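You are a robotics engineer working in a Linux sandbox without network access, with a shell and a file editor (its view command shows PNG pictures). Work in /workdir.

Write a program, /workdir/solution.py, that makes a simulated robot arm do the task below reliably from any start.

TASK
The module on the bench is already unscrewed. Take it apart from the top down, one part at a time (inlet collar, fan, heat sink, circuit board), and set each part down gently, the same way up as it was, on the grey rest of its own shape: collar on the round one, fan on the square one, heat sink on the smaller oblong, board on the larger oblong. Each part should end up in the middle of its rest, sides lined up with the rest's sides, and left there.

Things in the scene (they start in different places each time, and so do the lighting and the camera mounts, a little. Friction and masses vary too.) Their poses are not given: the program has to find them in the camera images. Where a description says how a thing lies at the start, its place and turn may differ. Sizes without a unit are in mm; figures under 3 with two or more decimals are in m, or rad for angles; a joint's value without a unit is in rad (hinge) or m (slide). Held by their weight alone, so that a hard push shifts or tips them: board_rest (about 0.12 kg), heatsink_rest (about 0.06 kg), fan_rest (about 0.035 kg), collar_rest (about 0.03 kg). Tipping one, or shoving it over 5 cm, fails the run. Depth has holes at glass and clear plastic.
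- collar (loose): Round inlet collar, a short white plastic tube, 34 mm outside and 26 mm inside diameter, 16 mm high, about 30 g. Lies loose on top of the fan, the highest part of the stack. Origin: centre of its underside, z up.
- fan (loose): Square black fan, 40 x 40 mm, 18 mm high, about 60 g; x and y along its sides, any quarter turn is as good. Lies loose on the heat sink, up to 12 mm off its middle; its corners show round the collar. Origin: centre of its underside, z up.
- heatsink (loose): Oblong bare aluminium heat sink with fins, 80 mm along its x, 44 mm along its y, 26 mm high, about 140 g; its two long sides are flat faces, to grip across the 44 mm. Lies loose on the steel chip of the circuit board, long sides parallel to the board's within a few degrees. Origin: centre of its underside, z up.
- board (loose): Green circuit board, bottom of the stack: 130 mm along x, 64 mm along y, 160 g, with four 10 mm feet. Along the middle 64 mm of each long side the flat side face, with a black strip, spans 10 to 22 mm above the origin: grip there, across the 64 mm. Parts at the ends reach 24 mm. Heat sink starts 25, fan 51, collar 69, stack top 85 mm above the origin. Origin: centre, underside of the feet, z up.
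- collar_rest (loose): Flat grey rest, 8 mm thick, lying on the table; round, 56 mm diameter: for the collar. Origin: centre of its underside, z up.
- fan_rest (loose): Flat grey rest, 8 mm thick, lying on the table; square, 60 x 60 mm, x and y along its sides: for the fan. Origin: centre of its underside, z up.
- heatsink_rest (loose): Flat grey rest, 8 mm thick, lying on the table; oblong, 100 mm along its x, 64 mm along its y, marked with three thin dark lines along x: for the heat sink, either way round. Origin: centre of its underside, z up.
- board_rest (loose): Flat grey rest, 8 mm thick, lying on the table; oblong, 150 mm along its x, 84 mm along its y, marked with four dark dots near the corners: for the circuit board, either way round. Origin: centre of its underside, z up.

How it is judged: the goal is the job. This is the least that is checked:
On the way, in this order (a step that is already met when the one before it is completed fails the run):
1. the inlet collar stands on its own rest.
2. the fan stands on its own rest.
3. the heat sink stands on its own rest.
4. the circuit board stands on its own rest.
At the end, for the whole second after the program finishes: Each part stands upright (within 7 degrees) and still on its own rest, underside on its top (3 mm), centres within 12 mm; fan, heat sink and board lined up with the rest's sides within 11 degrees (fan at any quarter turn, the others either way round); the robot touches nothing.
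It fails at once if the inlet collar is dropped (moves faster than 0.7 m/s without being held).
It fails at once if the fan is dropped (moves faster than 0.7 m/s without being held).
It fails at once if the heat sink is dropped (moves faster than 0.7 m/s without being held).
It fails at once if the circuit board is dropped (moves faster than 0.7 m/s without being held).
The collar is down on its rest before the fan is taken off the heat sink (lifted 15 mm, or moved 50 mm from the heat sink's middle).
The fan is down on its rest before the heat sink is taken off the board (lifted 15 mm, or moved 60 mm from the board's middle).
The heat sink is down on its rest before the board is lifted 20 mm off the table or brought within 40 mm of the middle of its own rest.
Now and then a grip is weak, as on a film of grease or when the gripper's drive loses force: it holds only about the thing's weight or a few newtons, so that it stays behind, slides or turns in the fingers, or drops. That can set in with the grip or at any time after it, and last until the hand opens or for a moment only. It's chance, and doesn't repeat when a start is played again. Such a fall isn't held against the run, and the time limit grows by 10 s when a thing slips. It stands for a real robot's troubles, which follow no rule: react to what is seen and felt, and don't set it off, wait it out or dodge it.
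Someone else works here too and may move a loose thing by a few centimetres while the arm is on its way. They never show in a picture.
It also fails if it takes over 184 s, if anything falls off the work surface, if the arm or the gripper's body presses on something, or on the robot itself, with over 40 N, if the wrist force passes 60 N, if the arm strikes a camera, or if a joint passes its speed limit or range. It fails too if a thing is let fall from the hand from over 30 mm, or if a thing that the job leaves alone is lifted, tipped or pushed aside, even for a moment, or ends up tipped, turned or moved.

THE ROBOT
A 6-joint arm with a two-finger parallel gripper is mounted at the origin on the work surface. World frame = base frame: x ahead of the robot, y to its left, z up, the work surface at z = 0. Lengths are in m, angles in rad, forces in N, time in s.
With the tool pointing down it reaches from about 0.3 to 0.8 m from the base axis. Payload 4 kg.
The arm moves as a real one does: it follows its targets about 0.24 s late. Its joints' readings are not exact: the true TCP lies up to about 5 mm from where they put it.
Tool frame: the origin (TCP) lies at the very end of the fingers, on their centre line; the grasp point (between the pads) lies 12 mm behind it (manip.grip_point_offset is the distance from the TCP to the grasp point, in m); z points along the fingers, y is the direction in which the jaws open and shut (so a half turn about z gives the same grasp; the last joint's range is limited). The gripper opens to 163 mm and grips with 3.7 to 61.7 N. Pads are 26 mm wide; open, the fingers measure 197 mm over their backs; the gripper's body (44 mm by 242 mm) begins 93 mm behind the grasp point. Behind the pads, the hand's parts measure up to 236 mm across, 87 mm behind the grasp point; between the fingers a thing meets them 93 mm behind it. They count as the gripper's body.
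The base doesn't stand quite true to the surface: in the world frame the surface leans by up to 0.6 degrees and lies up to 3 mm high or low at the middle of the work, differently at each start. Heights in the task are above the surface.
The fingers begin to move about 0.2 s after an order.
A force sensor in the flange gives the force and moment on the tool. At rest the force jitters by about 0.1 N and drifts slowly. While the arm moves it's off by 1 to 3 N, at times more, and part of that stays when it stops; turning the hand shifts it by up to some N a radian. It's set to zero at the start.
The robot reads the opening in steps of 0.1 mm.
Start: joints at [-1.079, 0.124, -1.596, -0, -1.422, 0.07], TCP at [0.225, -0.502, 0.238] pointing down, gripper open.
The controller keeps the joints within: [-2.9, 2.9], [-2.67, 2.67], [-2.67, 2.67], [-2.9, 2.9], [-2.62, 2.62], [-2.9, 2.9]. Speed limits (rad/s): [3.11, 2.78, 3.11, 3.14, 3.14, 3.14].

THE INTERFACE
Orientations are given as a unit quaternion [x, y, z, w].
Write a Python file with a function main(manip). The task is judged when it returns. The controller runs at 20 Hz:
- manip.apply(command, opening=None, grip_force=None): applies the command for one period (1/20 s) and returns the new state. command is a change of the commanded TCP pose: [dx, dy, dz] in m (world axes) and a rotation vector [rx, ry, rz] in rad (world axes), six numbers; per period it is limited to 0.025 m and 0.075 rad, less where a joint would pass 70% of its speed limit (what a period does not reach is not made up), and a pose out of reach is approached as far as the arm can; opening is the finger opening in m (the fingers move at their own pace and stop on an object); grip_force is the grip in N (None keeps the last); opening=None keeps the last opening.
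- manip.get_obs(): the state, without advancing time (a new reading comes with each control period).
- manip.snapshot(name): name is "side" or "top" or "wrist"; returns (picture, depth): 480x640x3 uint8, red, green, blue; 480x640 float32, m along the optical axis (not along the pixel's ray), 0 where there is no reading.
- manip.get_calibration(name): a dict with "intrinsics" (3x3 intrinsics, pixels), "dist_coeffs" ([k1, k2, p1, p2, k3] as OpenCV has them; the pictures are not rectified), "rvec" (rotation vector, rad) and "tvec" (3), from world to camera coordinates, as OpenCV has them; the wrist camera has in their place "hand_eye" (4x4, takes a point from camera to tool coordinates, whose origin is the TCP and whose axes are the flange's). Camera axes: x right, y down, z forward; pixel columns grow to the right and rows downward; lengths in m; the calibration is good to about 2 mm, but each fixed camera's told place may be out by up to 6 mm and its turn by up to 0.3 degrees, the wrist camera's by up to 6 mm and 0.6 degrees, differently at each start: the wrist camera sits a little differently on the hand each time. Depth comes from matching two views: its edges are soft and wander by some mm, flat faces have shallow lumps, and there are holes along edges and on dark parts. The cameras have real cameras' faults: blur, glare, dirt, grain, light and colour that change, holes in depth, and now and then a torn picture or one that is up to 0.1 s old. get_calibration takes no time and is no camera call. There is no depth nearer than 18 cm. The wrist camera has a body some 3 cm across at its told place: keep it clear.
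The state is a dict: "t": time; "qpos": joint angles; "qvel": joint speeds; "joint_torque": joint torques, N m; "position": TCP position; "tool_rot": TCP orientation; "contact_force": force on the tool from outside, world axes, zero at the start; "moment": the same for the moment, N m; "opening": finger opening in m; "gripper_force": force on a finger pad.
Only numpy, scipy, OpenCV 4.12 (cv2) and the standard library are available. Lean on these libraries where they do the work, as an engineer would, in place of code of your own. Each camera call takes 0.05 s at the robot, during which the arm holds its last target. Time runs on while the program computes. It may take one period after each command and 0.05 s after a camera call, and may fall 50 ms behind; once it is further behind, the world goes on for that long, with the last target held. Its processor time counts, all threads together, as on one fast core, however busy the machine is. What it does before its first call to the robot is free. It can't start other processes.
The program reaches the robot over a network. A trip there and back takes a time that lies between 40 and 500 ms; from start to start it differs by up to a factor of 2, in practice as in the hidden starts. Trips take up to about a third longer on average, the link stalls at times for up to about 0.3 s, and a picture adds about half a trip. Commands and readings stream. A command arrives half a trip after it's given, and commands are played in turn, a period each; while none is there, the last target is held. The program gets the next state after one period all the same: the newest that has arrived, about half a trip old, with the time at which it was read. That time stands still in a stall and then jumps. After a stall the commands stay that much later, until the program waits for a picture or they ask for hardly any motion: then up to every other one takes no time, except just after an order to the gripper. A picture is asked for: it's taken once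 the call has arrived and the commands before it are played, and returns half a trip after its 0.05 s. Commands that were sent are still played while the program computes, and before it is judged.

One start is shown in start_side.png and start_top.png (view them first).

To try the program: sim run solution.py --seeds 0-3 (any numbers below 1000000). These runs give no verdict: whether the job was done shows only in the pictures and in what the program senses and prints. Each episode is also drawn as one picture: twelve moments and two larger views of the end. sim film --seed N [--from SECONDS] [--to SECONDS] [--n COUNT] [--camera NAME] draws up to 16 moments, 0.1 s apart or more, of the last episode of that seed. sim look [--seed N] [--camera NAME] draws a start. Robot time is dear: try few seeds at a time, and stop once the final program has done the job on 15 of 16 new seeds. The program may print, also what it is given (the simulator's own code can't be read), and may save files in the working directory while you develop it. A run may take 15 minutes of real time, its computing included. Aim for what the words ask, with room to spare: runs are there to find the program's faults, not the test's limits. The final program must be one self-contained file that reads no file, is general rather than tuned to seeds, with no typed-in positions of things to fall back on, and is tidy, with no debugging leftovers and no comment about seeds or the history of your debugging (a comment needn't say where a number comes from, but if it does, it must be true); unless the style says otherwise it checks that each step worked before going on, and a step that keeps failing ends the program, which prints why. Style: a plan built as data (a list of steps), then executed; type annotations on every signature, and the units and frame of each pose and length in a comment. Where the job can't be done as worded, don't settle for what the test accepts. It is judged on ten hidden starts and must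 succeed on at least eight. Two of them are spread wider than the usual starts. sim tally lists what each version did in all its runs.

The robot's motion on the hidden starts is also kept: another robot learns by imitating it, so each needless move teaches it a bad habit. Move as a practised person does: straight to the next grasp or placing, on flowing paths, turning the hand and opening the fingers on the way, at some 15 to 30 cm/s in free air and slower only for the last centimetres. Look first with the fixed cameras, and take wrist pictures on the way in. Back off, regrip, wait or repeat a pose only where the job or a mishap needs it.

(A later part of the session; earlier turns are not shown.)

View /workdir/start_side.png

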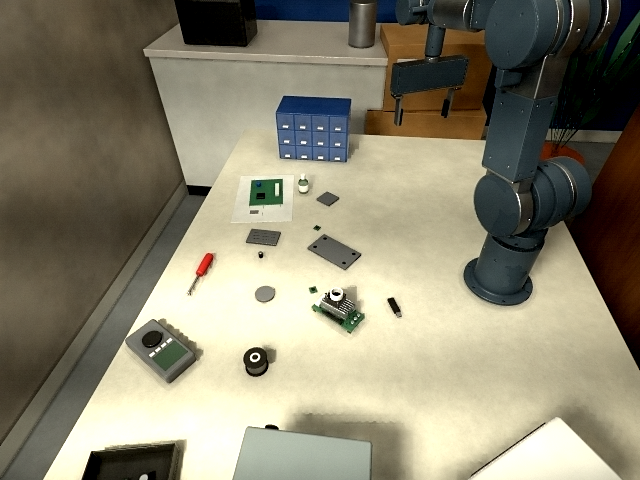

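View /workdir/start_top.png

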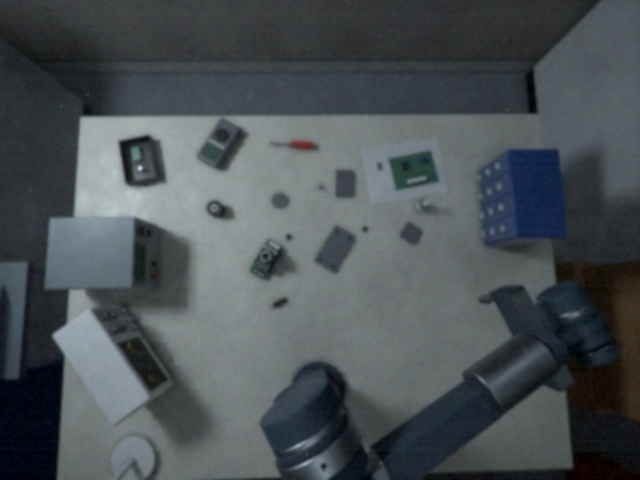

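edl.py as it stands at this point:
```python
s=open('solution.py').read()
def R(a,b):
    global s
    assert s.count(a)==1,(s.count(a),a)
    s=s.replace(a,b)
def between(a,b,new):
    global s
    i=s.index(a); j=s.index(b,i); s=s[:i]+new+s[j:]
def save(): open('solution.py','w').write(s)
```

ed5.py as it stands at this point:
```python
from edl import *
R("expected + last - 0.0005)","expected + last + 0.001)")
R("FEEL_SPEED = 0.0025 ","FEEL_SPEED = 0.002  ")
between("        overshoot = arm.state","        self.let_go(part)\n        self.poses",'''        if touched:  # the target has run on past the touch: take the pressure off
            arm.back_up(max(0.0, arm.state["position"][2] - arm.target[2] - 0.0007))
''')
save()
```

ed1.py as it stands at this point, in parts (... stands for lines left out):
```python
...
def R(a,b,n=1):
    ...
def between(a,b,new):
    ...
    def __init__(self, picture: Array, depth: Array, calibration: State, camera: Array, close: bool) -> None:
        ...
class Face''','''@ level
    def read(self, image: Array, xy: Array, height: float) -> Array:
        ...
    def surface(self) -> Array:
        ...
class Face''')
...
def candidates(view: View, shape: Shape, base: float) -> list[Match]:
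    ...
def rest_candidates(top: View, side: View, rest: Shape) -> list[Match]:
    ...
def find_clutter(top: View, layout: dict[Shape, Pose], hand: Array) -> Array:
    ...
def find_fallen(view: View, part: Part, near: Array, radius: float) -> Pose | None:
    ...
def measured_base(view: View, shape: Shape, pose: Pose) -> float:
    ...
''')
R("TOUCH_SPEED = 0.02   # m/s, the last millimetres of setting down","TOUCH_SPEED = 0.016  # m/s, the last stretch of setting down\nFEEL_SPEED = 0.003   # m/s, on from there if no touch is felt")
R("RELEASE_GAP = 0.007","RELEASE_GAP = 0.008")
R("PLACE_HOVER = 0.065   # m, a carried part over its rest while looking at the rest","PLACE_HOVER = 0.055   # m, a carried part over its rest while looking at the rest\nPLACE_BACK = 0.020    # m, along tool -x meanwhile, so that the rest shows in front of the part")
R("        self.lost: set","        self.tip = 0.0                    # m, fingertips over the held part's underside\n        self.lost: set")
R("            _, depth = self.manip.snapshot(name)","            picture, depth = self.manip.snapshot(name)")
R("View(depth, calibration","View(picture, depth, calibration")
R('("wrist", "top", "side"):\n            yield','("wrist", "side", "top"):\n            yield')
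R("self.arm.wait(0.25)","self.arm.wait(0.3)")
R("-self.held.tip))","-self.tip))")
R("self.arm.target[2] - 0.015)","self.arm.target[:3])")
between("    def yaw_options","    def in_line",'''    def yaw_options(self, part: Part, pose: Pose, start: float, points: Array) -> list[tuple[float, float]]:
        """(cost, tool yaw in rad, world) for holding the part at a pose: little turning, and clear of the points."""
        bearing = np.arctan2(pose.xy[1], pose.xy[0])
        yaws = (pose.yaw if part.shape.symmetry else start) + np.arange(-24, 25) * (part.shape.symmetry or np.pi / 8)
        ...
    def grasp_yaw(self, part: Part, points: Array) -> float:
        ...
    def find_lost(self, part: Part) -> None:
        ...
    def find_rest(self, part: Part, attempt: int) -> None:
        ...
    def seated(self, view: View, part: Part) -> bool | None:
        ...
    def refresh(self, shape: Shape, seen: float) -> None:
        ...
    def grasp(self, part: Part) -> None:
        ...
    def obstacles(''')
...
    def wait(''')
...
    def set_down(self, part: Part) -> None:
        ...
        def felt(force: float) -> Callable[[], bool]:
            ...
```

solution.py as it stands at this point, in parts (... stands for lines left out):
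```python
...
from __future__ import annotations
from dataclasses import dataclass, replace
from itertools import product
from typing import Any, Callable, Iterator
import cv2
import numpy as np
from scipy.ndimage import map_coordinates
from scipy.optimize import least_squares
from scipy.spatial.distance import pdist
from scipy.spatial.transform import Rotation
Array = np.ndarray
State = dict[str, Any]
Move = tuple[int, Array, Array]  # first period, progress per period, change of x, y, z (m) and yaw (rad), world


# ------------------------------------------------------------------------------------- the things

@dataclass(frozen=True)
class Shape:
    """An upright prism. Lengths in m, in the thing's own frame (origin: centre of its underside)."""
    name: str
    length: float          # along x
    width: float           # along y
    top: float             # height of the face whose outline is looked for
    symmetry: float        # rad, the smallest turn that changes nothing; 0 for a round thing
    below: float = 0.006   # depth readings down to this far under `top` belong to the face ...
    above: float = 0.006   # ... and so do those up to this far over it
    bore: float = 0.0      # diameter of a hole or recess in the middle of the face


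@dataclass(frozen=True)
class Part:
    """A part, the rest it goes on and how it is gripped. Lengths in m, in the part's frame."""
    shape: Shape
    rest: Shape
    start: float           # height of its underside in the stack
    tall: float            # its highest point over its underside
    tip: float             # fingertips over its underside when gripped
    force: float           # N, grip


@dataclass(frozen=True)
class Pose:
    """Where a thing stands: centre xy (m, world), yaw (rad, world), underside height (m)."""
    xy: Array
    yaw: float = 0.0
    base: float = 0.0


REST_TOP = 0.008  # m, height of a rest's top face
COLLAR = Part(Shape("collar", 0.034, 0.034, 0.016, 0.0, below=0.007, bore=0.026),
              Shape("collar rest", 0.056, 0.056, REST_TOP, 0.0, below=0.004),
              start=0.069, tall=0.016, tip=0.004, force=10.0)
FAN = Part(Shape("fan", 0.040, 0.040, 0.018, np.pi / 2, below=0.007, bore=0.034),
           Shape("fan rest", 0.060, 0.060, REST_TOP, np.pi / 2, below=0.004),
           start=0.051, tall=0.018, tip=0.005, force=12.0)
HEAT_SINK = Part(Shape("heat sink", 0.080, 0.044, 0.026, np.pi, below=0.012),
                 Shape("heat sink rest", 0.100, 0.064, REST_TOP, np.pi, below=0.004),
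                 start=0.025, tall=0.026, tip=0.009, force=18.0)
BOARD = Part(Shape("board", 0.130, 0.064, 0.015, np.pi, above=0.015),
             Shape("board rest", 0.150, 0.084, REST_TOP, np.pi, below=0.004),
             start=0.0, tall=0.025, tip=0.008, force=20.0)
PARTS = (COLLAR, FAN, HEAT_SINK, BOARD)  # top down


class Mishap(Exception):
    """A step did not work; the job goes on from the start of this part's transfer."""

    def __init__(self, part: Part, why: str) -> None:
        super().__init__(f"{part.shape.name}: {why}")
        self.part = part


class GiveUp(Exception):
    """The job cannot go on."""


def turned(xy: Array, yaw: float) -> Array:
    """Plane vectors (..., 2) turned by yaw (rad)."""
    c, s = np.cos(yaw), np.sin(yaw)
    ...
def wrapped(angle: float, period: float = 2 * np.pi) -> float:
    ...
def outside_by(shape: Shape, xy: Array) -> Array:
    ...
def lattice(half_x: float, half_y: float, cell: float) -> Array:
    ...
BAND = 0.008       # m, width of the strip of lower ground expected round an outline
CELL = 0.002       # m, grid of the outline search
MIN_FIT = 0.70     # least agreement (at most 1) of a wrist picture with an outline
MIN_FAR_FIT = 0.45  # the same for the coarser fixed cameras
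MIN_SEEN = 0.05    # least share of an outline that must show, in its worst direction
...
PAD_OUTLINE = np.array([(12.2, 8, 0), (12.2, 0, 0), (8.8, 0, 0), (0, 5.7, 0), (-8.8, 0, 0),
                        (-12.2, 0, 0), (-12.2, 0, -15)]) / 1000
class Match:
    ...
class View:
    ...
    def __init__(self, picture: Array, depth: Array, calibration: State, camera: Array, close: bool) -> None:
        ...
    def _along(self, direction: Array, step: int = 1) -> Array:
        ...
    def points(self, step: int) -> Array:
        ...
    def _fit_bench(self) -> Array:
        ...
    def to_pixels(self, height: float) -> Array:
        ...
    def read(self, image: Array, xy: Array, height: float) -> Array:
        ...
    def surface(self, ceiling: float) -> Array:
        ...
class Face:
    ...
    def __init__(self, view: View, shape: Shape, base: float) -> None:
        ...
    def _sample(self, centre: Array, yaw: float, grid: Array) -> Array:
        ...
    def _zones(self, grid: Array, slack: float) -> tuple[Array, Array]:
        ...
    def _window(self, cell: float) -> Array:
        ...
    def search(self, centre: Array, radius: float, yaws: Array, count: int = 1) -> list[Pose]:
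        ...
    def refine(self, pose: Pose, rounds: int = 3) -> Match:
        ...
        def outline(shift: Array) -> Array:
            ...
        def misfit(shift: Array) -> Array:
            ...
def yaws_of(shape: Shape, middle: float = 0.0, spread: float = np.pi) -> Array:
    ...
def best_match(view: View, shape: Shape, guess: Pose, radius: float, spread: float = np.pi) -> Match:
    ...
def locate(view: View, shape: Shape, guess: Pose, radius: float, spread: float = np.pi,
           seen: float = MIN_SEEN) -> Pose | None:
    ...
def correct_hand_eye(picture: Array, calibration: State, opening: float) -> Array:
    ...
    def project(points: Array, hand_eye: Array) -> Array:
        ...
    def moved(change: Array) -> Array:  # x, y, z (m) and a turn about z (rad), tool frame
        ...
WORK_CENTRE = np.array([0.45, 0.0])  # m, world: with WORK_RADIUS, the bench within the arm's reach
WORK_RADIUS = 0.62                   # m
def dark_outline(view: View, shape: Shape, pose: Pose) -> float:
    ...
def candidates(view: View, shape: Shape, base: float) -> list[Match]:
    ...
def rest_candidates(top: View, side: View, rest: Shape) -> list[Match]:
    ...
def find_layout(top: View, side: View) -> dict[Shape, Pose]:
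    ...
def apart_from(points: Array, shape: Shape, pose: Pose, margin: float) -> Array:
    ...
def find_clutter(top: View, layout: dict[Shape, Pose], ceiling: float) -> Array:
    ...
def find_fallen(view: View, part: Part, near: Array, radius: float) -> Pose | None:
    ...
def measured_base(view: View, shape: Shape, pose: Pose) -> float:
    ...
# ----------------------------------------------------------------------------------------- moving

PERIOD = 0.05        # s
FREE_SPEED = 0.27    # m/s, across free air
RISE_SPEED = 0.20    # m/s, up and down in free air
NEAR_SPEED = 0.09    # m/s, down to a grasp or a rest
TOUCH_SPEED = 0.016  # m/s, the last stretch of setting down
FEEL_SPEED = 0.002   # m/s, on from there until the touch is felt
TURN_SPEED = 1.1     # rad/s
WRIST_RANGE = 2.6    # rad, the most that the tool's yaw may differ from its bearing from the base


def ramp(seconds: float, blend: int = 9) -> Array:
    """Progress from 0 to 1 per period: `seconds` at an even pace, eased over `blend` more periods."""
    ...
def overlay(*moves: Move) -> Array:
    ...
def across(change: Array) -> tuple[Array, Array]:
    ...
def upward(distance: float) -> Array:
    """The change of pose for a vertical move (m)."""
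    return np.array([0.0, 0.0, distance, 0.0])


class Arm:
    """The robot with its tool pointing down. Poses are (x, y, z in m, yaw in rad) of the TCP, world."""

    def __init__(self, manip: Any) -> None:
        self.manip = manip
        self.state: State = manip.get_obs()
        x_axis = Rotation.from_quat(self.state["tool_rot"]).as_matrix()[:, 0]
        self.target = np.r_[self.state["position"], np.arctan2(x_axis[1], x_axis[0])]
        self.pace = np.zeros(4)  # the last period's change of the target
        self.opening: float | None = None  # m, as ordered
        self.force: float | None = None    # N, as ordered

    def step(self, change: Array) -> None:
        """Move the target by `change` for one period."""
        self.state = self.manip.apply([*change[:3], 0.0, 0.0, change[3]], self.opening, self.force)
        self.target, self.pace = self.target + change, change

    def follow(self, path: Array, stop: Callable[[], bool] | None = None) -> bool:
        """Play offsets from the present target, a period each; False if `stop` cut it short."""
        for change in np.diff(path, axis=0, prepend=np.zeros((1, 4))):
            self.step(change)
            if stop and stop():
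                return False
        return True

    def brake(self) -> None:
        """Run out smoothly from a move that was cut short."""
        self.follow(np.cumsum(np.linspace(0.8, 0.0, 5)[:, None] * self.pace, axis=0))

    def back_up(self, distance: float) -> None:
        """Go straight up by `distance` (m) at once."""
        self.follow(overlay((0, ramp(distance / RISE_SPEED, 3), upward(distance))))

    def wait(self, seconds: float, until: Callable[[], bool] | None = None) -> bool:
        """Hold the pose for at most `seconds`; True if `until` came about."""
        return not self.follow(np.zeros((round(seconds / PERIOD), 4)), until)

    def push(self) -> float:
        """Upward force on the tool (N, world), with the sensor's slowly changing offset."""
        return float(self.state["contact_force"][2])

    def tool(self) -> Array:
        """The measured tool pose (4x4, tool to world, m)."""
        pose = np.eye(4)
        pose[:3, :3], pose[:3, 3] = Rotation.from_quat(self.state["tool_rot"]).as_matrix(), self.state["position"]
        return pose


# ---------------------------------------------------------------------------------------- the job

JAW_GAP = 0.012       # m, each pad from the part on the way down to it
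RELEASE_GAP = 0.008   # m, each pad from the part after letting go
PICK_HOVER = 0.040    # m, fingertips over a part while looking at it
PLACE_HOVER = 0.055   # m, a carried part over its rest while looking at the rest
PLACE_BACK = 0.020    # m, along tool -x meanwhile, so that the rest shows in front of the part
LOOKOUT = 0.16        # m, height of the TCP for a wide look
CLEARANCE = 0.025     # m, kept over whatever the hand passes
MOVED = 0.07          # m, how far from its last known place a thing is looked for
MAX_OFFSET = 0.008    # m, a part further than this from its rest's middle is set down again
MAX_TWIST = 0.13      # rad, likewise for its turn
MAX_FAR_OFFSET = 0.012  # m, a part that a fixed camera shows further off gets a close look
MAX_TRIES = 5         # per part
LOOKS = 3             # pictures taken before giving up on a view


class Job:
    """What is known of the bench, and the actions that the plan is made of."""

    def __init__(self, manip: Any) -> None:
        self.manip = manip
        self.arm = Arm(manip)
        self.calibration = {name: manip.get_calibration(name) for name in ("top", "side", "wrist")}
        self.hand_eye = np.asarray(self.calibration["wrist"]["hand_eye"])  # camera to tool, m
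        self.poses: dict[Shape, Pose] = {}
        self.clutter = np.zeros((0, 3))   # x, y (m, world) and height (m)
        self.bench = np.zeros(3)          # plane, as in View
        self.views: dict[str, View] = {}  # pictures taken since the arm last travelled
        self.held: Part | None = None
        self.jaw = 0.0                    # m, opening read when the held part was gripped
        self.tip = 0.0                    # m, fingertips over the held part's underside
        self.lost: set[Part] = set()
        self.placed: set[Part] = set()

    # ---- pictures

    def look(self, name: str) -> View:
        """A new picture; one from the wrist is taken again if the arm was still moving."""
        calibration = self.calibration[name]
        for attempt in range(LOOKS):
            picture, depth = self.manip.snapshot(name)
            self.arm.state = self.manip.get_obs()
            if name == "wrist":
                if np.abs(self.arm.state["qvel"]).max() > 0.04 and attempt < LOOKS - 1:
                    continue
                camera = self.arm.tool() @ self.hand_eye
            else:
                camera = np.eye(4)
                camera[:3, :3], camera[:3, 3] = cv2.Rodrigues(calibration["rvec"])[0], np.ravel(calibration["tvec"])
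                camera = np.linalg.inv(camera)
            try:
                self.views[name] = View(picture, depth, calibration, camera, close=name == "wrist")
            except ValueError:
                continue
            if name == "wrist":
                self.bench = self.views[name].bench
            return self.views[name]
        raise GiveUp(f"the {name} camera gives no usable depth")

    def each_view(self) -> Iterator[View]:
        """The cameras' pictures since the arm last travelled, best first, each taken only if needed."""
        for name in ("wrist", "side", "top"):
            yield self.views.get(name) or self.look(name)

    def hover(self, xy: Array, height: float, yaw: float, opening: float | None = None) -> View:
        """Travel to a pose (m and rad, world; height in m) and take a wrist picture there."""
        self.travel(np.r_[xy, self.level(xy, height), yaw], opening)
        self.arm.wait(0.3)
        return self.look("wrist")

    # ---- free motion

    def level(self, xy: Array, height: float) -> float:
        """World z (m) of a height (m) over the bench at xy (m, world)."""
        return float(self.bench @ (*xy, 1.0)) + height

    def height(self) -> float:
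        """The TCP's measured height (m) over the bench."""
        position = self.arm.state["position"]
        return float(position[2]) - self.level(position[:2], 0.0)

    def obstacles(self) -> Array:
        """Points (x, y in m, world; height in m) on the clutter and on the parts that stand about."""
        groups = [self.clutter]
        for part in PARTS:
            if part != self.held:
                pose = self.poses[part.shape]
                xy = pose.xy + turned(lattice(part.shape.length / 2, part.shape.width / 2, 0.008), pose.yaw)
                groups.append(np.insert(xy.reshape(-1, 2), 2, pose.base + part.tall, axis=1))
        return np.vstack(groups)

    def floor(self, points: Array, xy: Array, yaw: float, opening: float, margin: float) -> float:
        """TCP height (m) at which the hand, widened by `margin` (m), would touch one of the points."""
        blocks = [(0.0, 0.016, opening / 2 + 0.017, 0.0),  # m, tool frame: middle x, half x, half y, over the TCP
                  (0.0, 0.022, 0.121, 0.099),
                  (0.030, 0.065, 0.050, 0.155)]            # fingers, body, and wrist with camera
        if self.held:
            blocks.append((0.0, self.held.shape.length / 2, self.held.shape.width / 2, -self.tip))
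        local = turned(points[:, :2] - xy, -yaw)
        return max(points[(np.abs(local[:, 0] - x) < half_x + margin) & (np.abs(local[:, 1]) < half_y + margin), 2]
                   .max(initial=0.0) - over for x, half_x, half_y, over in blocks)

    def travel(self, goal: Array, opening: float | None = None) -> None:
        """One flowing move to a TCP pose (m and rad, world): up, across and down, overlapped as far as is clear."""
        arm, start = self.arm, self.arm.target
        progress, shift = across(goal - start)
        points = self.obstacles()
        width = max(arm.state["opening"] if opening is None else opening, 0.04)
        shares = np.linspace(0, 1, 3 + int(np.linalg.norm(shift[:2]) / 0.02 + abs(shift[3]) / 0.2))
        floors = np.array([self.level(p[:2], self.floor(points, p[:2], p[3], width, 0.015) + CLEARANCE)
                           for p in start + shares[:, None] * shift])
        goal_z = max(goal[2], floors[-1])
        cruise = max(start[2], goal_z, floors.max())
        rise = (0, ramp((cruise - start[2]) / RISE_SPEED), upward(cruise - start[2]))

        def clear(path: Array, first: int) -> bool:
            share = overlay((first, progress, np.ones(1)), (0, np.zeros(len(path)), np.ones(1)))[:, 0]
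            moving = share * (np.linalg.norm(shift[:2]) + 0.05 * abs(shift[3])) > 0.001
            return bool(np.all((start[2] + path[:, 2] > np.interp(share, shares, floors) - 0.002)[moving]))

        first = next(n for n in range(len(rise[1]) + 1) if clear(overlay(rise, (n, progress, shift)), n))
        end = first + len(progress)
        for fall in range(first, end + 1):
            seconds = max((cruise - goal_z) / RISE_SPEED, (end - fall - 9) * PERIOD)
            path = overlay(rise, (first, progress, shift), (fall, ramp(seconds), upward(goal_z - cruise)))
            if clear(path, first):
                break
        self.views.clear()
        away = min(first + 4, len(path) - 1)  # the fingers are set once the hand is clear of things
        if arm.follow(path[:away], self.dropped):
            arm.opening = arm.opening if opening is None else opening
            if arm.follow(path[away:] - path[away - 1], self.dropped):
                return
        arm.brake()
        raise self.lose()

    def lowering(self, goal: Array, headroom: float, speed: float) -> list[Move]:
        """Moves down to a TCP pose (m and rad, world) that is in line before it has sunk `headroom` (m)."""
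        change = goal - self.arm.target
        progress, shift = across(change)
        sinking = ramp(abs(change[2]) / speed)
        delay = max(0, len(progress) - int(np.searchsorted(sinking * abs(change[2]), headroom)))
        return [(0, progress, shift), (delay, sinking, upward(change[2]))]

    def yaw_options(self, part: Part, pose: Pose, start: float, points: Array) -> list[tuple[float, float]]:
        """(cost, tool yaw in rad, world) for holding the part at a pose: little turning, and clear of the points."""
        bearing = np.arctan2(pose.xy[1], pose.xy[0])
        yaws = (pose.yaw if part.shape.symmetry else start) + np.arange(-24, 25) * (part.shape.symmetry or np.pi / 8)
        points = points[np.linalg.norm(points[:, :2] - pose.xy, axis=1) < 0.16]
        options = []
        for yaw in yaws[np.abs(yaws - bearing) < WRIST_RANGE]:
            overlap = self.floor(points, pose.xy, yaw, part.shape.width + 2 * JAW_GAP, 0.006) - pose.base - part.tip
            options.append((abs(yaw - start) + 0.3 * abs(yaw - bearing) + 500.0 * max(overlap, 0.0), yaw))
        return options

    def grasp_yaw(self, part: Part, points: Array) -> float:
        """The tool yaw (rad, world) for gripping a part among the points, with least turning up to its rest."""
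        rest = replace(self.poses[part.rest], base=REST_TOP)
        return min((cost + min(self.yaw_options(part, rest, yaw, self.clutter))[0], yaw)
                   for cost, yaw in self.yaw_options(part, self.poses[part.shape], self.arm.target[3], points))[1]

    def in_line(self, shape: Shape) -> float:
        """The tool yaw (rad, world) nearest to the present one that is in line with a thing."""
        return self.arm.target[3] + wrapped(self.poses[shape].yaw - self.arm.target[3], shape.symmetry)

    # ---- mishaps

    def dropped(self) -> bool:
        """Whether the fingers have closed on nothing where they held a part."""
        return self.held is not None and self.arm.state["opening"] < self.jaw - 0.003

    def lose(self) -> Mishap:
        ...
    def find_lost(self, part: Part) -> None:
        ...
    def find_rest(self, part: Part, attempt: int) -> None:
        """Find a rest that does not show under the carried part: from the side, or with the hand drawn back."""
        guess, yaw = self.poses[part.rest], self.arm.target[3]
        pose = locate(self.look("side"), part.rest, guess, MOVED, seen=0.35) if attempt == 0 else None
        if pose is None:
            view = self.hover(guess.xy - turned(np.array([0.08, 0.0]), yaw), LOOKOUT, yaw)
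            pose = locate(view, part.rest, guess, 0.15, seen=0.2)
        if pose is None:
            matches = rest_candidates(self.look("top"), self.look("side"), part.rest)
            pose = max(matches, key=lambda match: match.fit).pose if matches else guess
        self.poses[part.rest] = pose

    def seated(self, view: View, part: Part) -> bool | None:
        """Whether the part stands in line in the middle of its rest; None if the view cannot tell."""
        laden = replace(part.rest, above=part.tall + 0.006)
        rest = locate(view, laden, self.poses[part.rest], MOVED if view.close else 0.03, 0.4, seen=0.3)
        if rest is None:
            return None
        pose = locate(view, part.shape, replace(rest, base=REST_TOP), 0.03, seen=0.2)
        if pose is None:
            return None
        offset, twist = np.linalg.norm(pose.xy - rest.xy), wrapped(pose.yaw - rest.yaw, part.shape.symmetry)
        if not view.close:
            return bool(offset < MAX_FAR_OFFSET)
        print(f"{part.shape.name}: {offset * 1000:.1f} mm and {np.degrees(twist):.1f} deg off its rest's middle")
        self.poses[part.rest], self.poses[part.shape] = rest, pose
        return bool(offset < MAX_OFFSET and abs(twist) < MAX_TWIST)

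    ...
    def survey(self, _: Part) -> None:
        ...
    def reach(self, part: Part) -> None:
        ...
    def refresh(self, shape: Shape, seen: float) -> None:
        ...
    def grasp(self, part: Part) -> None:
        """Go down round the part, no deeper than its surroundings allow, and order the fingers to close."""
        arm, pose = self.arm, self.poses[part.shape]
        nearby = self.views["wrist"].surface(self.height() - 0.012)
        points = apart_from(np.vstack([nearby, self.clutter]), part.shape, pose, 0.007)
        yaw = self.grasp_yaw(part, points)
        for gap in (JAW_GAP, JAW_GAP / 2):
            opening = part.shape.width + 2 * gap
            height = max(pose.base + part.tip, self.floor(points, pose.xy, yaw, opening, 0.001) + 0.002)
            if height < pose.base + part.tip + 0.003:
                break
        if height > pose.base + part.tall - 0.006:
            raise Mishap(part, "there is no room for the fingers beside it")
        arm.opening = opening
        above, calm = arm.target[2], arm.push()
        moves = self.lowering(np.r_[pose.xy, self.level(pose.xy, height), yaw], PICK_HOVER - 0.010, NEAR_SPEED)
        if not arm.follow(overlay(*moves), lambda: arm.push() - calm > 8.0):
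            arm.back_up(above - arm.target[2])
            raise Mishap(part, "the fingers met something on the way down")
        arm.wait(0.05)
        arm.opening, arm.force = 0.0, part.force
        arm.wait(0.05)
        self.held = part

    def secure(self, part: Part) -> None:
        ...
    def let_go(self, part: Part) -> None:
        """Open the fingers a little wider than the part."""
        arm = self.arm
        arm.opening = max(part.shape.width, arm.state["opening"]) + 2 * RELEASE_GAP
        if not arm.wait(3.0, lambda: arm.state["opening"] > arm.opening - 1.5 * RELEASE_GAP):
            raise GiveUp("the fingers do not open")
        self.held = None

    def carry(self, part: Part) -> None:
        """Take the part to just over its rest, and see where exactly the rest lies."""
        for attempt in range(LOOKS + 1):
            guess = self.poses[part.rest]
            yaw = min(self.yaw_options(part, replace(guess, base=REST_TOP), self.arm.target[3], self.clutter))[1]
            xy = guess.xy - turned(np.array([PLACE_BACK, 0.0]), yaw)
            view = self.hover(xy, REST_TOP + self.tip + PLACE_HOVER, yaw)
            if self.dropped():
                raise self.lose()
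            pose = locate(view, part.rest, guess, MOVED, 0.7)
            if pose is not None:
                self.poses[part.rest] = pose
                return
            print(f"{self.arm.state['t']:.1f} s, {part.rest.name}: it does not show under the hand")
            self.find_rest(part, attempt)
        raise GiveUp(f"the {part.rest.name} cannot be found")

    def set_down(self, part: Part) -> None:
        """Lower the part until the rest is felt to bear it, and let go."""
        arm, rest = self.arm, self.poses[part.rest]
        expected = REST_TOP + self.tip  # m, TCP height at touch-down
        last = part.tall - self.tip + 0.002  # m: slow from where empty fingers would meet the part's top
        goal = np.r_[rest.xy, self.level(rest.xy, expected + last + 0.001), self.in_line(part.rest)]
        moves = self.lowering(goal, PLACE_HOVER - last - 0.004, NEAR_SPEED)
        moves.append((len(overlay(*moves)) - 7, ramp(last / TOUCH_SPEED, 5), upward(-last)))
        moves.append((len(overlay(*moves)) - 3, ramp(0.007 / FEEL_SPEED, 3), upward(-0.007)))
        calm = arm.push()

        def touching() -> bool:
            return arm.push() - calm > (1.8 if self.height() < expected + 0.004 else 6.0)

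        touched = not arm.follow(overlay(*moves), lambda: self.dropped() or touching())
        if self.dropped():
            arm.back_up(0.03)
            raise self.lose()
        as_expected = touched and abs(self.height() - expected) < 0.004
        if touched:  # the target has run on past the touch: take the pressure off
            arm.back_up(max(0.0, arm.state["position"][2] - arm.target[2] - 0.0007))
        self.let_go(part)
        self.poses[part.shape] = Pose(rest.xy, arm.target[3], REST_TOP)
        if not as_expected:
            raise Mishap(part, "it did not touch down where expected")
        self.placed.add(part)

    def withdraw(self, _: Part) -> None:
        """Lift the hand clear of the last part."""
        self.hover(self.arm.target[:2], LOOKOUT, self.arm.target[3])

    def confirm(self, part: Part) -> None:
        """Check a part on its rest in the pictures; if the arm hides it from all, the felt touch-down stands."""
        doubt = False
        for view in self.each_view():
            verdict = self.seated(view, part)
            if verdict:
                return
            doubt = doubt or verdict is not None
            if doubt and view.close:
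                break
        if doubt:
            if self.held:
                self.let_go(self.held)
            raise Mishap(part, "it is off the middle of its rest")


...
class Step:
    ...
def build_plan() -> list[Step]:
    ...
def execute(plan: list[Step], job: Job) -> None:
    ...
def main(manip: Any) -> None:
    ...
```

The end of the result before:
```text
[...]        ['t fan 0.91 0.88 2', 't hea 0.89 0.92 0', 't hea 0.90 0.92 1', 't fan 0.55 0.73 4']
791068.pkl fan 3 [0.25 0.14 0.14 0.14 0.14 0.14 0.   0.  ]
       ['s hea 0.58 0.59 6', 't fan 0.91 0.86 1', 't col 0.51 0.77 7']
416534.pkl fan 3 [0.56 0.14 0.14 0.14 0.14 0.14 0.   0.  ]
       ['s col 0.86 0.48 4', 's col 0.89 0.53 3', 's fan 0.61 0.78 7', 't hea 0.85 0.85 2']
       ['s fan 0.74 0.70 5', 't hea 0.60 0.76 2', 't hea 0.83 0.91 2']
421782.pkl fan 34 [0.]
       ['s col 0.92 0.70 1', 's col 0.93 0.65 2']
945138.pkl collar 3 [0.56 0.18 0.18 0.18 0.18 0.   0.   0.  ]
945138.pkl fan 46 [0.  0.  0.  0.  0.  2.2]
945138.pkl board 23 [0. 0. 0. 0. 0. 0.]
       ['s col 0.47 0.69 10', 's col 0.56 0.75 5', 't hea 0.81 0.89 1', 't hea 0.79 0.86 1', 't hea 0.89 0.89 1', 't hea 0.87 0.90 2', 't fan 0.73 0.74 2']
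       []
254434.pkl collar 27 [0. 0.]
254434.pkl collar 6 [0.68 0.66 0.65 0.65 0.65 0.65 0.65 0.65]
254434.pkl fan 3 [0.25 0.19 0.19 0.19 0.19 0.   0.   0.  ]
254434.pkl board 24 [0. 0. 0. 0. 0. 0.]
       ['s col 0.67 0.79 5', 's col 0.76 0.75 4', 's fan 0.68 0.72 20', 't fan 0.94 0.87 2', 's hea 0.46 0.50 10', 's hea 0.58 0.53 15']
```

```bash
cd /workdir; cat > ed6.py <<'E'
from edl import *
between("class Mishap","class GiveUp",'''class Mishap(Exception):
    """A step did not work; the plan goes on from the step `resume` of this part."""

    def __init__(self, part: Part, why: str, resume: str = "reach") -> None:
        super().__init__(f"{part.shape.name}: {why}")
        self.part, self.resume = part, resume


''')
R("FEEL_SPEED = 0.002  ","FEEL_SPEED = 0.0025 ")
R("expected + last + 0.001)","expected + last + 0.0007)")
R("        moves.append((len(overlay(*moves)) - 3, ramp(0.007 / FEEL_SPEED, 3), upward(-0.007)))","        creep = min(0.005, self.tip - 0.001)  # m: the fingertips stay off the rest even if the part slides up\n        moves.append((len(overlay(*moves)) - 3, ramp(creep / FEEL_SPEED, 3), upward(-creep)))")
R('''        touched = not arm.follow(overlay(*moves), lambda: self.dropped() or touching())
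''','''        def over() -> bool:
            return self.dropped() or touching()

        self.views.clear()
        touched = not arm.follow(overlay(*moves), over) or arm.wait(0.6, over)
''')
R("MAX_TRIES = 5 ","MAX_TRIES = 8 ")
R("LOOKS = 3 ","FIRM = 0.8            # share of the ordered grip force under which a grip counts as weak\nLOOKS = 3 ")
R('''        return not self.follow(np.zeros((round''','''        if until and until():
            return True
        return not self.follow(np.zeros((round''')
R('''        self.lost: set[Part] = set()
''','''        self.gripped_at = np.zeros(4)     # TCP pose (m and rad, world) at which it was gripped
        self.lost: set[Part] = set()
        self.confirmed: set[Part] = set()
''')
R('("wrist", "side", "top"):\n            yield','("wrist", "top", "side"):\n            yield')
between("        if arm.follow(path[:away], self.dropped):","    def lowering",'''        if arm.follow(path[:away], self.grip_fails):
            arm.opening = arm.opening if opening is None else opening
            if arm.follow(path[away:] - path[away - 1], self.grip_fails):
                return
        if not self.dropped():
            raise self.regrip()
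        mishap = self.lose()
        arm.brake()
        raise mishap

''')
R('''    def lose(''','''    def grip_fails(self) -> bool:
        """Whether the held part is gone, or the grip is felt to weaken while it can still be renewed in place."""
        if self.held is None:
            return False
        weak = self.arm.state["gripper_force"] < FIRM * self.held.force
        return self.dropped() or (weak and np.linalg.norm(self.arm.target[:3] - self.gripped_at[:3]) < 0.015)

    def regrip(self) -> Mishap:
        """Open the fingers where the held part was gripped, and close them again."""
        arm, part = self.arm, self.held
        arm.opening = part.shape.width + 2 * RELEASE_GAP
        arm.follow(overlay((0, ramp(0.1, 3), self.gripped_at - arm.target)))
        self.let_go(part)
        self.close_on(part)
        return Mishap(part, "the grip is weak", resume="secure")

    def lose(''')
R('''        if rest is None:
            return None
        pose = locate(view, part.shape, replace(rest''','''        pose = rest and locate(view, part.shape, replace(rest''')
R('''        rest = locate(view, laden, self.poses[part.rest], MOVED if view.close else 0.03, 0.4, seen=0.3)
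''','''        match = best_match(view, laden, self.poses[part.rest], MOVED if view.close else 0.03, 0.4)
        if match.fit < MIN_FIT or match.seen < 0.3:
            return None
        rest = match.pose
''')
R("pose = rest and locate(view","pose = locate(view")
between("        arm.wait(0.05)\n        arm.opening, arm.force = 0.0","    def carry(",'''        arm.wait(PERIOD)
        self.close_on(part)

    def secure(self, part: Part) -> None:
        """Wait for the fingers to close, and check that they hold the part firmly."""
        arm = self.arm
        arm.wait(1.5, lambda: arm.state["opening"] < part.shape.width + 0.003)
        firm = arm.wait(0.3, lambda: arm.state["gripper_force"] > FIRM * part.force)
        self.jaw, self.tip = arm.state["opening"], self.height() - self.poses[part.shape].base
        if abs(self.jaw - part.shape.width) > 0.005:
            self.let_go(part)
            raise Mishap(part, f"the fingers closed to {self.jaw * 1000:.1f} mm, not to its width")
        if not firm:
            raise self.regrip()

''')
R('''    # ---- mishaps
''','''    # ---- the fingers

    def close_on(self, part: Part) -> None:
        """Order the fingers to close on the part between them."""
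        self.arm.opening, self.arm.force = 0.0, part.force
        self.arm.wait(PERIOD)
        self.held, self.gripped_at = part, self.arm.target.copy()

    def let_go(self, part: Part) -> None:
        """Open the fingers a little wider than the part."""
        arm = self.arm
        arm.opening = part.shape.width + 2 * RELEASE_GAP
        if not arm.wait(3.0, lambda: arm.state["opening"] > arm.opening - 1.5 * RELEASE_GAP):
            raise GiveUp("the fingers do not open")
        self.held = None

    # ---- mishaps
''')
R('''            arm.back_up(0.03)
            raise self.lose()''','''            arm.back_up(0.03)
            raise self.lose()''')
R('''    def confirm(self, part''','''    def confirm_previous(self, part: Part) -> None:
        """Check the part that lay on this one, once: whatever befalls it later is put right at the end."""
        previous = PARTS[PARTS.index(part) - 1]
        if previous not in self.confirmed:
            self.confirm(previous)
            self.confirmed.add(previous)

    def confirm(self, part''')
between("@dataclass(frozen=True)\nclass Step","def main",'''@dataclass(frozen=True)
class Step:
    """One action of the job, and the part it is about."""
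    action: Callable[[Job, Part], None]
    part: Part
    always: bool = False  # not skipped when the part already stands on its rest


def build_plan() -> list[Step]:
    """Each part is checked on its rest while the fingers close on the next, and all of them at the end."""
    first = [Job.reach, Job.grasp, Job.secure, Job.carry, Job.set_down]
    later = [Job.reach, Job.grasp, Job.confirm_previous, Job.secure, Job.carry, Job.set_down]
    return [Step(Job.survey, PARTS[0]),
            *(Step(action, PARTS[0]) for action in first),
            *(Step(action, part) for part in PARTS[1:] for action in later),
            Step(Job.withdraw, PARTS[-1], always=True),
            *(Step(Job.confirm, part, always=True) for part in reversed(PARTS))]


def execute(plan: list[Step], job: Job) -> None:
    """Run the steps in turn, going back after a mishap to the step that it names."""
    mishaps = dict.fromkeys(PARTS, 0)
    index = 0
    while index < len(plan):
        step = plan[index]
        index += 1
        if step.part in job.placed and not step.always:
            continue
        try:
            step.action(job, step.part)
        except Mishap as mishap:
            print(f"{job.arm.state['t']:.1f} s, {mishap}")
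            mishaps[mishap.part] += 1
            if mishaps[mishap.part] >= MAX_TRIES:
                raise GiveUp(f"{MAX_TRIES} tries failed, the last with the {mishap}") from mishap
            job.placed.discard(mishap.part)
            index = plan.index(Step(getattr(Job, mishap.resume), mishap.part))


''')
save()
E
python3 ed6.py; sed -n '/^# -* the job/,$p' solution.py
```

```text
# ---------------------------------------------------------------------------------------- the job

JAW_GAP = 0.012       # m, each pad from the part on the way down to it
RELEASE_GAP = 0.008   # m, each pad from the part after letting go
PICK_HOVER = 0.040    # m, fingertips over a part while looking at it
PLACE_HOVER = 0.055   # m, a carried part over its rest while looking at the rest
PLACE_BACK = 0.020    # m, along tool -x meanwhile, so that the rest shows in front of the part
LOOKOUT = 0.16        # m, height of the TCP for a wide look
CLEARANCE = 0.025     # m, kept over whatever the hand passes
MOVED = 0.07          # m, how far from its last known place a thing is looked for
MAX_OFFSET = 0.008    # m, a part further than this from its rest's middle is set down again
MAX_TWIST = 0.13      # rad, likewise for its turn
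MAX_FAR_OFFSET = 0.012  # m, a part that a fixed camera shows further off gets a close look
MAX_TRIES = 8         # per part
FIRM = 0.8            # share of the ordered grip force under which a grip counts as weak
LOOKS = 3             # pictures taken before giving up on a view


class Job:
    """What is known of the bench, and the actions that the plan is made of."""

    def __init__(self, manip: Any) -> None:
        self.manip = manip
        self.arm = Arm(manip)
        self.calibration = {name: manip.get_calibration(name) for name in ("top", "side", "wrist")}
        self.hand_eye = np.asarray(self.calibration["wrist"]["hand_eye"])  # camera to tool, m
        self.poses: dict[Shape, Pose] = {}
        self.clutter = np.zeros((0, 3))   # x, y (m, world) and height (m)
        self.bench = np.zeros(3)          # plane, as in View
        self.views: dict[str, View] = {}  # pictures taken since the arm last travelled
        self.held: Part | None = None
        self.jaw = 0.0                    # m, opening read when the held part was gripped
        self.tip = 0.0                    # m, fingertips over the held part's underside
        self.gripped_at = np.zeros(4)     # TCP pose (m and rad, world) at which it was gripped
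        self.lost: set[Part] = set()
        self.confirmed: set[Part] = set()
        self.placed: set[Part] = set()

    # ---- pictures

    def look(self, name: str) -> View:
        """A new picture; one from the wrist is taken again if the arm was still moving."""
        calibration = self.calibration[name]
        for attempt in range(LOOKS):
            picture, depth = self.manip.snapshot(name)
            self.arm.state = self.manip.get_obs()
            if name == "wrist":
                if np.abs(self.arm.state["qvel"]).max() > 0.04 and attempt < LOOKS - 1:
                    continue
                camera = self.arm.tool() @ self.hand_eye
            else:
                camera = np.eye(4)
                camera[:3, :3], camera[:3, 3] = cv2.Rodrigues(calibration["rvec"])[0], np.ravel(calibration["tvec"])
                camera = np.linalg.inv(camera)
            try:
                self.views[name] = View(picture, depth, calibration, camera, close=name == "wrist")
            except ValueError:
                continue
            if name == "wrist":
                self.bench = self.views[name].bench
            return self.views[name]
        raise GiveUp(f"the {name} camera gives no usable depth")

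    def each_view(self) -> Iterator[View]:
        """The cameras' pictures since the arm last travelled, best first, each taken only if needed."""
        for name in ("wrist", "top", "side"):
            yield self.views.get(name) or self.look(name)

    def hover(self, xy: Array, height: float, yaw: float, opening: float | None = None) -> View:
        """Travel to a pose (m and rad, world; height in m) and take a wrist picture there."""
        self.travel(np.r_[xy, self.level(xy, height), yaw], opening)
        self.arm.wait(0.3)
        return self.look("wrist")

    # ---- free motion

    def level(self, xy: Array, height: float) -> float:
        """World z (m) of a height (m) over the bench at xy (m, world)."""
        return float(self.bench @ (*xy, 1.0)) + height

    def height(self) -> float:
        """The TCP's measured height (m) over the bench."""
        position = self.arm.state["position"]
        return float(position[2]) - self.level(position[:2], 0.0)

    def obstacles(self) -> Array:
        """Points (x, y in m, world; height in m) on the clutter and on the parts that stand about."""
        groups = [self.clutter]
        for part in PARTS:
            if part != self.held:
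                pose = self.poses[part.shape]
                xy = pose.xy + turned(lattice(part.shape.length / 2, part.shape.width / 2, 0.008), pose.yaw)
                groups.append(np.insert(xy.reshape(-1, 2), 2, pose.base + part.tall, axis=1))
        return np.vstack(groups)

    def floor(self, points: Array, xy: Array, yaw: float, opening: float, margin: float) -> float:
        """TCP height (m) at which the hand, widened by `margin` (m), would touch one of the points."""
        blocks = [(0.0, 0.016, opening / 2 + 0.017, 0.0),  # m, tool frame: middle x, half x, half y, over the TCP
                  (0.0, 0.022, 0.121, 0.099),
                  (0.030, 0.065, 0.050, 0.155)]            # fingers, body, and wrist with camera
        if self.held:
            blocks.append((0.0, self.held.shape.length / 2, self.held.shape.width / 2, -self.tip))
        local = turned(points[:, :2] - xy, -yaw)
        return max(points[(np.abs(local[:, 0] - x) < half_x + margin) & (np.abs(local[:, 1]) < half_y + margin), 2]
                   .max(initial=0.0) - over for x, half_x, half_y, over in blocks)

    def travel(self, goal: Array, opening: float | None = None) -> None:
        """One flowing move to a TCP pose (m and rad, world): up, across and down, overlapped as far as is clear."""
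        arm, start = self.arm, self.arm.target
        progress, shift = across(goal - start)
        points = self.obstacles()
        width = max(arm.state["opening"] if opening is None else opening, 0.04)
        shares = np.linspace(0, 1, 3 + int(np.linalg.norm(shift[:2]) / 0.02 + abs(shift[3]) / 0.2))
        floors = np.array([self.level(p[:2], self.floor(points, p[:2], p[3], width, 0.015) + CLEARANCE)
                           for p in start + shares[:, None] * shift])
        goal_z = max(goal[2], floors[-1])
        cruise = max(start[2], goal_z, floors.max())
        rise = (0, ramp((cruise - start[2]) / RISE_SPEED), upward(cruise - start[2]))

        def clear(path: Array, first: int) -> bool:
            share = overlay((first, progress, np.ones(1)), (0, np.zeros(len(path)), np.ones(1)))[:, 0]
            moving = share * (np.linalg.norm(shift[:2]) + 0.05 * abs(shift[3])) > 0.001
            return bool(np.all((start[2] + path[:, 2] > np.interp(share, shares, floors) - 0.002)[moving]))

        first = next(n for n in range(len(rise[1]) + 1) if clear(overlay(rise, (n, progress, shift)), n))
        end = first + len(progress)
        for fall in range(first, end + 1):
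            seconds = max((cruise - goal_z) / RISE_SPEED, (end - fall - 9) * PERIOD)
            path = overlay(rise, (first, progress, shift), (fall, ramp(seconds), upward(goal_z - cruise)))
            if clear(path, first):
                break
        self.views.clear()
        away = min(first + 4, len(path) - 1)  # the fingers are set once the hand is clear of things
        if arm.follow(path[:away], self.grip_fails):
            arm.opening = arm.opening if opening is None else opening
            if arm.follow(path[away:] - path[away - 1], self.grip_fails):
                return
        if not self.dropped():
            raise self.regrip()
        mishap = self.lose()
        arm.brake()
        raise mishap

    def lowering(self, goal: Array, headroom: float, speed: float) -> list[Move]:
        """Moves down to a TCP pose (m and rad, world) that is in line before it has sunk `headroom` (m)."""
        change = goal - self.arm.target
        progress, shift = across(change)
        sinking = ramp(abs(change[2]) / speed)
        delay = max(0, len(progress) - int(np.searchsorted(sinking * abs(change[2]), headroom)))
        return [(0, progress, shift), (delay, sinking, upward(change[2]))]

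    def yaw_options(self, part: Part, pose: Pose, start: float, points: Array) -> list[tuple[float, float]]:
        """(cost, tool yaw in rad, world) for holding the part at a pose: little turning, and clear of the points."""
        bearing = np.arctan2(pose.xy[1], pose.xy[0])
        yaws = (pose.yaw if part.shape.symmetry else start) + np.arange(-24, 25) * (part.shape.symmetry or np.pi / 8)
        points = points[np.linalg.norm(points[:, :2] - pose.xy, axis=1) < 0.16]
        options = []
        for yaw in yaws[np.abs(yaws - bearing) < WRIST_RANGE]:
            overlap = self.floor(points, pose.xy, yaw, part.shape.width + 2 * JAW_GAP, 0.006) - pose.base - part.tip
            options.append((abs(yaw - start) + 0.3 * abs(yaw - bearing) + 500.0 * max(overlap, 0.0), yaw))
        return options

    def grasp_yaw(self, part: Part, points: Array) -> float:
        """The tool yaw (rad, world) for gripping a part among the points, with least turning up to its rest."""
        rest = replace(self.poses[part.rest], base=REST_TOP)
        return min((cost + min(self.yaw_options(part, rest, yaw, self.clutter))[0], yaw)
                   for cost, yaw in self.yaw_options(part, self.poses[part.shape], self.arm.target[3], points))[1]

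    def in_line(self, shape: Shape) -> float:
        """The tool yaw (rad, world) nearest to the present one that is in line with a thing."""
        return self.arm.target[3] + wrapped(self.poses[shape].yaw - self.arm.target[3], shape.symmetry)

    # ---- the fingers

    def close_on(self, part: Part) -> None:
        """Order the fingers to close on the part between them."""
        self.arm.opening, self.arm.force = 0.0, part.force
        self.arm.wait(PERIOD)
        self.held, self.gripped_at = part, self.arm.target.copy()

    def let_go(self, part: Part) -> None:
        """Open the fingers a little wider than the part."""
        arm = self.arm
        arm.opening = part.shape.width + 2 * RELEASE_GAP
        if not arm.wait(3.0, lambda: arm.state["opening"] > arm.opening - 1.5 * RELEASE_GAP):
            raise GiveUp("the fingers do not open")
        self.held = None

    # ---- mishaps

    def dropped(self) -> bool:
        """Whether the fingers have closed on nothing where they held a part."""
        return self.held is not None and self.arm.state["opening"] < self.jaw - 0.003

    def grip_fails(self) -> bool:
        """Whether the held part is gone, or the grip is felt to weaken while it can still be renewed in place."""
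        if self.held is None:
            return False
        weak = self.arm.state["gripper_force"] < FIRM * self.held.force
        return self.dropped() or (weak and np.linalg.norm(self.arm.target[:3] - self.gripped_at[:3]) < 0.015)

    def regrip(self) -> Mishap:
        """Open the fingers where the held part was gripped, and close them again."""
        arm, part = self.arm, self.held
        arm.opening = part.shape.width + 2 * RELEASE_GAP
        arm.follow(overlay((0, ramp(0.1, 3), self.gripped_at - arm.target)))
        self.let_go(part)
        self.close_on(part)
        return Mishap(part, "the grip is weak", resume="secure")

    def lose(self) -> Mishap:
        """Note that the held part is gone: left behind, or fallen somewhere under the hand."""
        part, self.held = self.held, None
        under_hand = self.arm.state["position"][:2]
        if np.linalg.norm(under_hand - self.poses[part.shape].xy) > 0.03:
            self.poses[part.shape] = Pose(under_hand.copy())
            self.lost.add(part)
        return Mishap(part, "it slipped out of the fingers")

    def find_lost(self, part: Part) -> None:
        """Find a part that is not where it was, from above its last known place and then from further off."""
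        near, yaw = self.poses[part.shape].xy, self.arm.target[3]
        pose = None
        for back, height in ((0.03, LOOKOUT), (0.12, LOOKOUT + 0.06)):
            xy = near - turned(np.array([back, 0.0]), yaw)
            xy *= np.clip(np.linalg.norm(xy), 0.33, 0.75) / np.linalg.norm(xy)
            view = self.hover(xy, height, yaw, 0.16)
            pose = find_fallen(view, part, near, 0.09) or find_fallen(view, part, near, 0.35)
            if pose:
                break
        if pose is None:
            raise GiveUp(f"the {part.shape.name} is nowhere to be seen standing upright")
        self.poses[part.shape] = pose
        self.lost.discard(part)

    def find_rest(self, part: Part, attempt: int) -> None:
        """Find a rest that does not show under the carried part: from the side, or with the hand drawn back."""
        guess, yaw = self.poses[part.rest], self.arm.target[3]
        pose = locate(self.look("side"), part.rest, guess, MOVED, seen=0.35) if attempt == 0 else None
        if pose is None:
            view = self.hover(guess.xy - turned(np.array([0.08, 0.0]), yaw), LOOKOUT, yaw)
            pose = locate(view, part.rest, guess, 0.15, seen=0.2)
        if pose is None:
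            matches = rest_candidates(self.look("top"), self.look("side"), part.rest)
            pose = max(matches, key=lambda match: match.fit).pose if matches else guess
        self.poses[part.rest] = pose

    def seated(self, view: View, part: Part) -> bool | None:
        """Whether the part stands in line in the middle of its rest; None if the view cannot tell."""
        laden = replace(part.rest, above=part.tall + 0.006)
        match = best_match(view, laden, self.poses[part.rest], MOVED if view.close else 0.03, 0.4)
        if match.fit < MIN_FIT or match.seen < 0.3:
            return None
        rest = match.pose
        pose = locate(view, part.shape, replace(rest, base=REST_TOP), 0.03, seen=0.2)
        if pose is None:
            return None
        offset, twist = np.linalg.norm(pose.xy - rest.xy), wrapped(pose.yaw - rest.yaw, part.shape.symmetry)
        if not view.close:
            return bool(offset < MAX_FAR_OFFSET)
        print(f"{part.shape.name}: {offset * 1000:.1f} mm and {np.degrees(twist):.1f} deg off its rest's middle")
        self.poses[part.rest], self.poses[part.shape] = rest, pose
        return bool(offset < MAX_OFFSET and abs(twist) < MAX_TWIST)

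    # ---- the actions

    def survey(self, _: Part) -> None:
        """From the start pose, correct the wrist camera's place and find everything on the bench."""
        trouble = None
        for _ in range(LOOKS):
            try:
                picture, _ = self.manip.snapshot("wrist")
                self.hand_eye = correct_hand_eye(picture, self.calibration["wrist"], self.arm.state["opening"])
                break
            except ValueError as error:
                print(f"survey: {error}")
        for _ in range(LOOKS):
            try:
                top = self.look("top")
                self.poses = find_layout(top, self.look("side"))
                self.clutter = find_clutter(top, self.poses, self.arm.target[2] - 0.02)
                self.bench = top.bench
                return
            except ValueError as error:
                trouble = error
        raise GiveUp(f"survey: {trouble}")

    def reach(self, part: Part) -> None:
        """Bring the open hand over the part, and see where exactly it lies."""
        if part in self.lost:
            self.find_lost(part)
        guess = self.poses[part.shape]
        yaw = self.grasp_yaw(part, apart_from(self.obstacles(), part.shape, guess, 0.015))
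        view = self.hover(guess.xy, guess.base + part.tall + PICK_HOVER, yaw, part.shape.width + 2 * JAW_GAP)
        pose = locate(view, part.shape, guess, MOVED) or find_fallen(self.look("wrist"), part, guess.xy, 0.09)
        if pose is None:
            self.lost.add(part)
            raise Mishap(part, "it is not under the hand")
        view = self.views["wrist"]
        base = measured_base(view, part.shape, pose)
        self.poses[part.shape] = pose if abs(base - pose.base) < 0.002 else replace(pose, base=base)
        if np.linalg.norm(pose.xy - self.poses[part.rest].xy) < 0.03 and self.seated(view, part):
            self.placed.add(part)
            return
        for under in PARTS[PARTS.index(part) + 1:][:1]:
            if under not in self.placed:
                self.refresh(under.shape, MIN_SEEN)
        self.refresh(part.rest, 0.3)

    def refresh(self, shape: Shape, seen: float) -> None:
        """Update a thing's pose if the present wrist picture shows the share `seen` of its outline."""
        known = self.poses[shape]
        self.poses[shape] = locate(self.views["wrist"], shape, known, MOVED, seen=seen) or known

    def grasp(self, part: Part) -> None:
        """Go down round the part, no deeper than its surroundings allow, and order the fingers to close."""
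        arm, pose = self.arm, self.poses[part.shape]
        nearby = self.views["wrist"].surface(self.height() - 0.012)
        points = apart_from(np.vstack([nearby, self.clutter]), part.shape, pose, 0.007)
        yaw = self.grasp_yaw(part, points)
        for gap in (JAW_GAP, JAW_GAP / 2):
            opening = part.shape.width + 2 * gap
            height = max(pose.base + part.tip, self.floor(points, pose.xy, yaw, opening, 0.001) + 0.002)
            if height < pose.base + part.tip + 0.003:
                break
        if height > pose.base + part.tall - 0.006:
            raise Mishap(part, "there is no room for the fingers beside it")
        arm.opening = opening
        above, calm = arm.target[2], arm.push()
        moves = self.lowering(np.r_[pose.xy, self.level(pose.xy, height), yaw], PICK_HOVER - 0.010, NEAR_SPEED)
        if not arm.follow(overlay(*moves), lambda: arm.push() - calm > 8.0):
            arm.back_up(above - arm.target[2])
            raise Mishap(part, "the fingers met something on the way down")
        arm.wait(PERIOD)
        self.close_on(part)

    def secure(self, part: Part) -> None:
        """Wait for the fingers to close, and check that they hold the part firmly."""
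        arm = self.arm
        arm.wait(1.5, lambda: arm.state["opening"] < part.shape.width + 0.003)
        firm = arm.wait(0.3, lambda: arm.state["gripper_force"] > FIRM * part.force)
        self.jaw, self.tip = arm.state["opening"], self.height() - self.poses[part.shape].base
        if abs(self.jaw - part.shape.width) > 0.005:
            self.let_go(part)
            raise Mishap(part, f"the fingers closed to {self.jaw * 1000:.1f} mm, not to its width")
        if not firm:
            raise self.regrip()

    def carry(self, part: Part) -> None:
        """Take the part to just over its rest, and see where exactly the rest lies."""
        for attempt in range(LOOKS + 1):
            guess = self.poses[part.rest]
            yaw = min(self.yaw_options(part, replace(guess, base=REST_TOP), self.arm.target[3], self.clutter))[1]
            xy = guess.xy - turned(np.array([PLACE_BACK, 0.0]), yaw)
            view = self.hover(xy, REST_TOP + self.tip + PLACE_HOVER, yaw)
            if self.dropped():
                raise self.lose()
            pose = locate(view, part.rest, guess, MOVED, 0.7)
            if pose is not None:
                self.poses[part.rest] = pose
                return
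            print(f"{self.arm.state['t']:.1f} s, {part.rest.name}: it does not show under the hand")
            self.find_rest(part, attempt)
        raise GiveUp(f"the {part.rest.name} cannot be found")

    def set_down(self, part: Part) -> None:
        """Lower the part until the rest is felt to bear it, and let go."""
        arm, rest = self.arm, self.poses[part.rest]
        expected = REST_TOP + self.tip  # m, TCP height at touch-down
        last = part.tall - self.tip + 0.002  # m: slow from where empty fingers would meet the part's top
        goal = np.r_[rest.xy, self.level(rest.xy, expected + last + 0.0007), self.in_line(part.rest)]
        moves = self.lowering(goal, PLACE_HOVER - last - 0.004, NEAR_SPEED)
        moves.append((len(overlay(*moves)) - 7, ramp(last / TOUCH_SPEED, 5), upward(-last)))
        creep = min(0.005, self.tip - 0.001)  # m: the fingertips stay off the rest even if the part slides up
        moves.append((len(overlay(*moves)) - 3, ramp(creep / FEEL_SPEED, 3), upward(-creep)))
        calm = arm.push()

        def touching() -> bool:
            return arm.push() - calm > (1.8 if self.height() < expected + 0.004 else 6.0)

        def over() -> bool:
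            return self.dropped() or touching()

        self.views.clear()
        touched = not arm.follow(overlay(*moves), over) or arm.wait(0.6, over)
        if self.dropped():
            arm.back_up(0.03)
            raise self.lose()
        as_expected = touched and abs(self.height() - expected) < 0.004
        if touched:  # the target has run on past the touch: take the pressure off
            arm.back_up(max(0.0, arm.state["position"][2] - arm.target[2] - 0.0007))
        self.let_go(part)
        self.poses[part.shape] = Pose(rest.xy, arm.target[3], REST_TOP)
        if not as_expected:
            raise Mishap(part, "it did not touch down where expected")
        self.placed.add(part)

    def withdraw(self, _: Part) -> None:
        """Lift the hand clear of the last part."""
        self.hover(self.arm.target[:2], LOOKOUT, self.arm.target[3])

    def confirm_previous(self, part: Part) -> None:
        """Check the part that lay on this one, once: whatever befalls it later is put right at the end."""
        previous = PARTS[PARTS.index(part) - 1]
        if previous not in self.confirmed:
            self.confirm(previous)
            self.confirmed.add(previous)

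    def confirm(self, part: Part) -> None:
        """Check a part on its rest in the pictures; if the arm hides it from all, the felt touch-down stands."""
        doubt = False
        for view in self.each_view():
            verdict = self.seated(view, part)
            if verdict:
                return
            doubt = doubt or verdict is not None
            if doubt and view.close:
                break
        if doubt:
            if self.held:
                self.let_go(self.held)
            raise Mishap(part, "it is off the middle of its rest")


# --------------------------------------------------------------------------------------- the plan

@dataclass(frozen=True)
class Step:
    """One action of the job, and the part it is about."""
    action: Callable[[Job, Part], None]
    part: Part
    always: bool = False  # not skipped when the part already stands on its rest


def build_plan() -> list[Step]:
    """Each part is checked on its rest while the fingers close on the next, and all of them at the end."""
    first = [Job.reach, Job.grasp, Job.secure, Job.carry, Job.set_down]
    later = [Job.reach, Job.grasp, Job.confirm_previous, Job.secure, Job.carry, Job.set_down]
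    return [Step(Job.survey, PARTS[0]),
            *(Step(action, PARTS[0]) for action in first),
            *(Step(action, part) for part in PARTS[1:] for action in later),
            Step(Job.withdraw, PARTS[-1], always=True),
            *(Step(Job.confirm, part, always=True) for part in reversed(PARTS))]


def execute(plan: list[Step], job: Job) -> None:
    """Run the steps in turn, going back after a mishap to the step that it names."""
    mishaps = dict.fromkeys(PARTS, 0)
    index = 0
    while index < len(plan):
        step = plan[index]
        index += 1
        if step.part in job.placed and not step.always:
            continue
        try:
            step.action(job, step.part)
        except Mishap as mishap:
            print(f"{job.arm.state['t']:.1f} s, {mishap}")
            mishaps[mishap.part] += 1
            if mishaps[mishap.part] >= MAX_TRIES:
                raise GiveUp(f"{MAX_TRIES} tries failed, the last with the {mishap}") from mishap
            job.placed.discard(mishap.part)
            index = plan.index(Step(getattr(Job, mishap.resume), mishap.part))


def main(manip: Any) -> None:
    """Do the job, or print why it had to stop."""
    cv2.setNumThreads(1)
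    try:
        execute(build_plan(), Job(manip))
        print("done: all four parts stand on their rests")
    except GiveUp as reason:
        print(f"stopped: {reason}")
```

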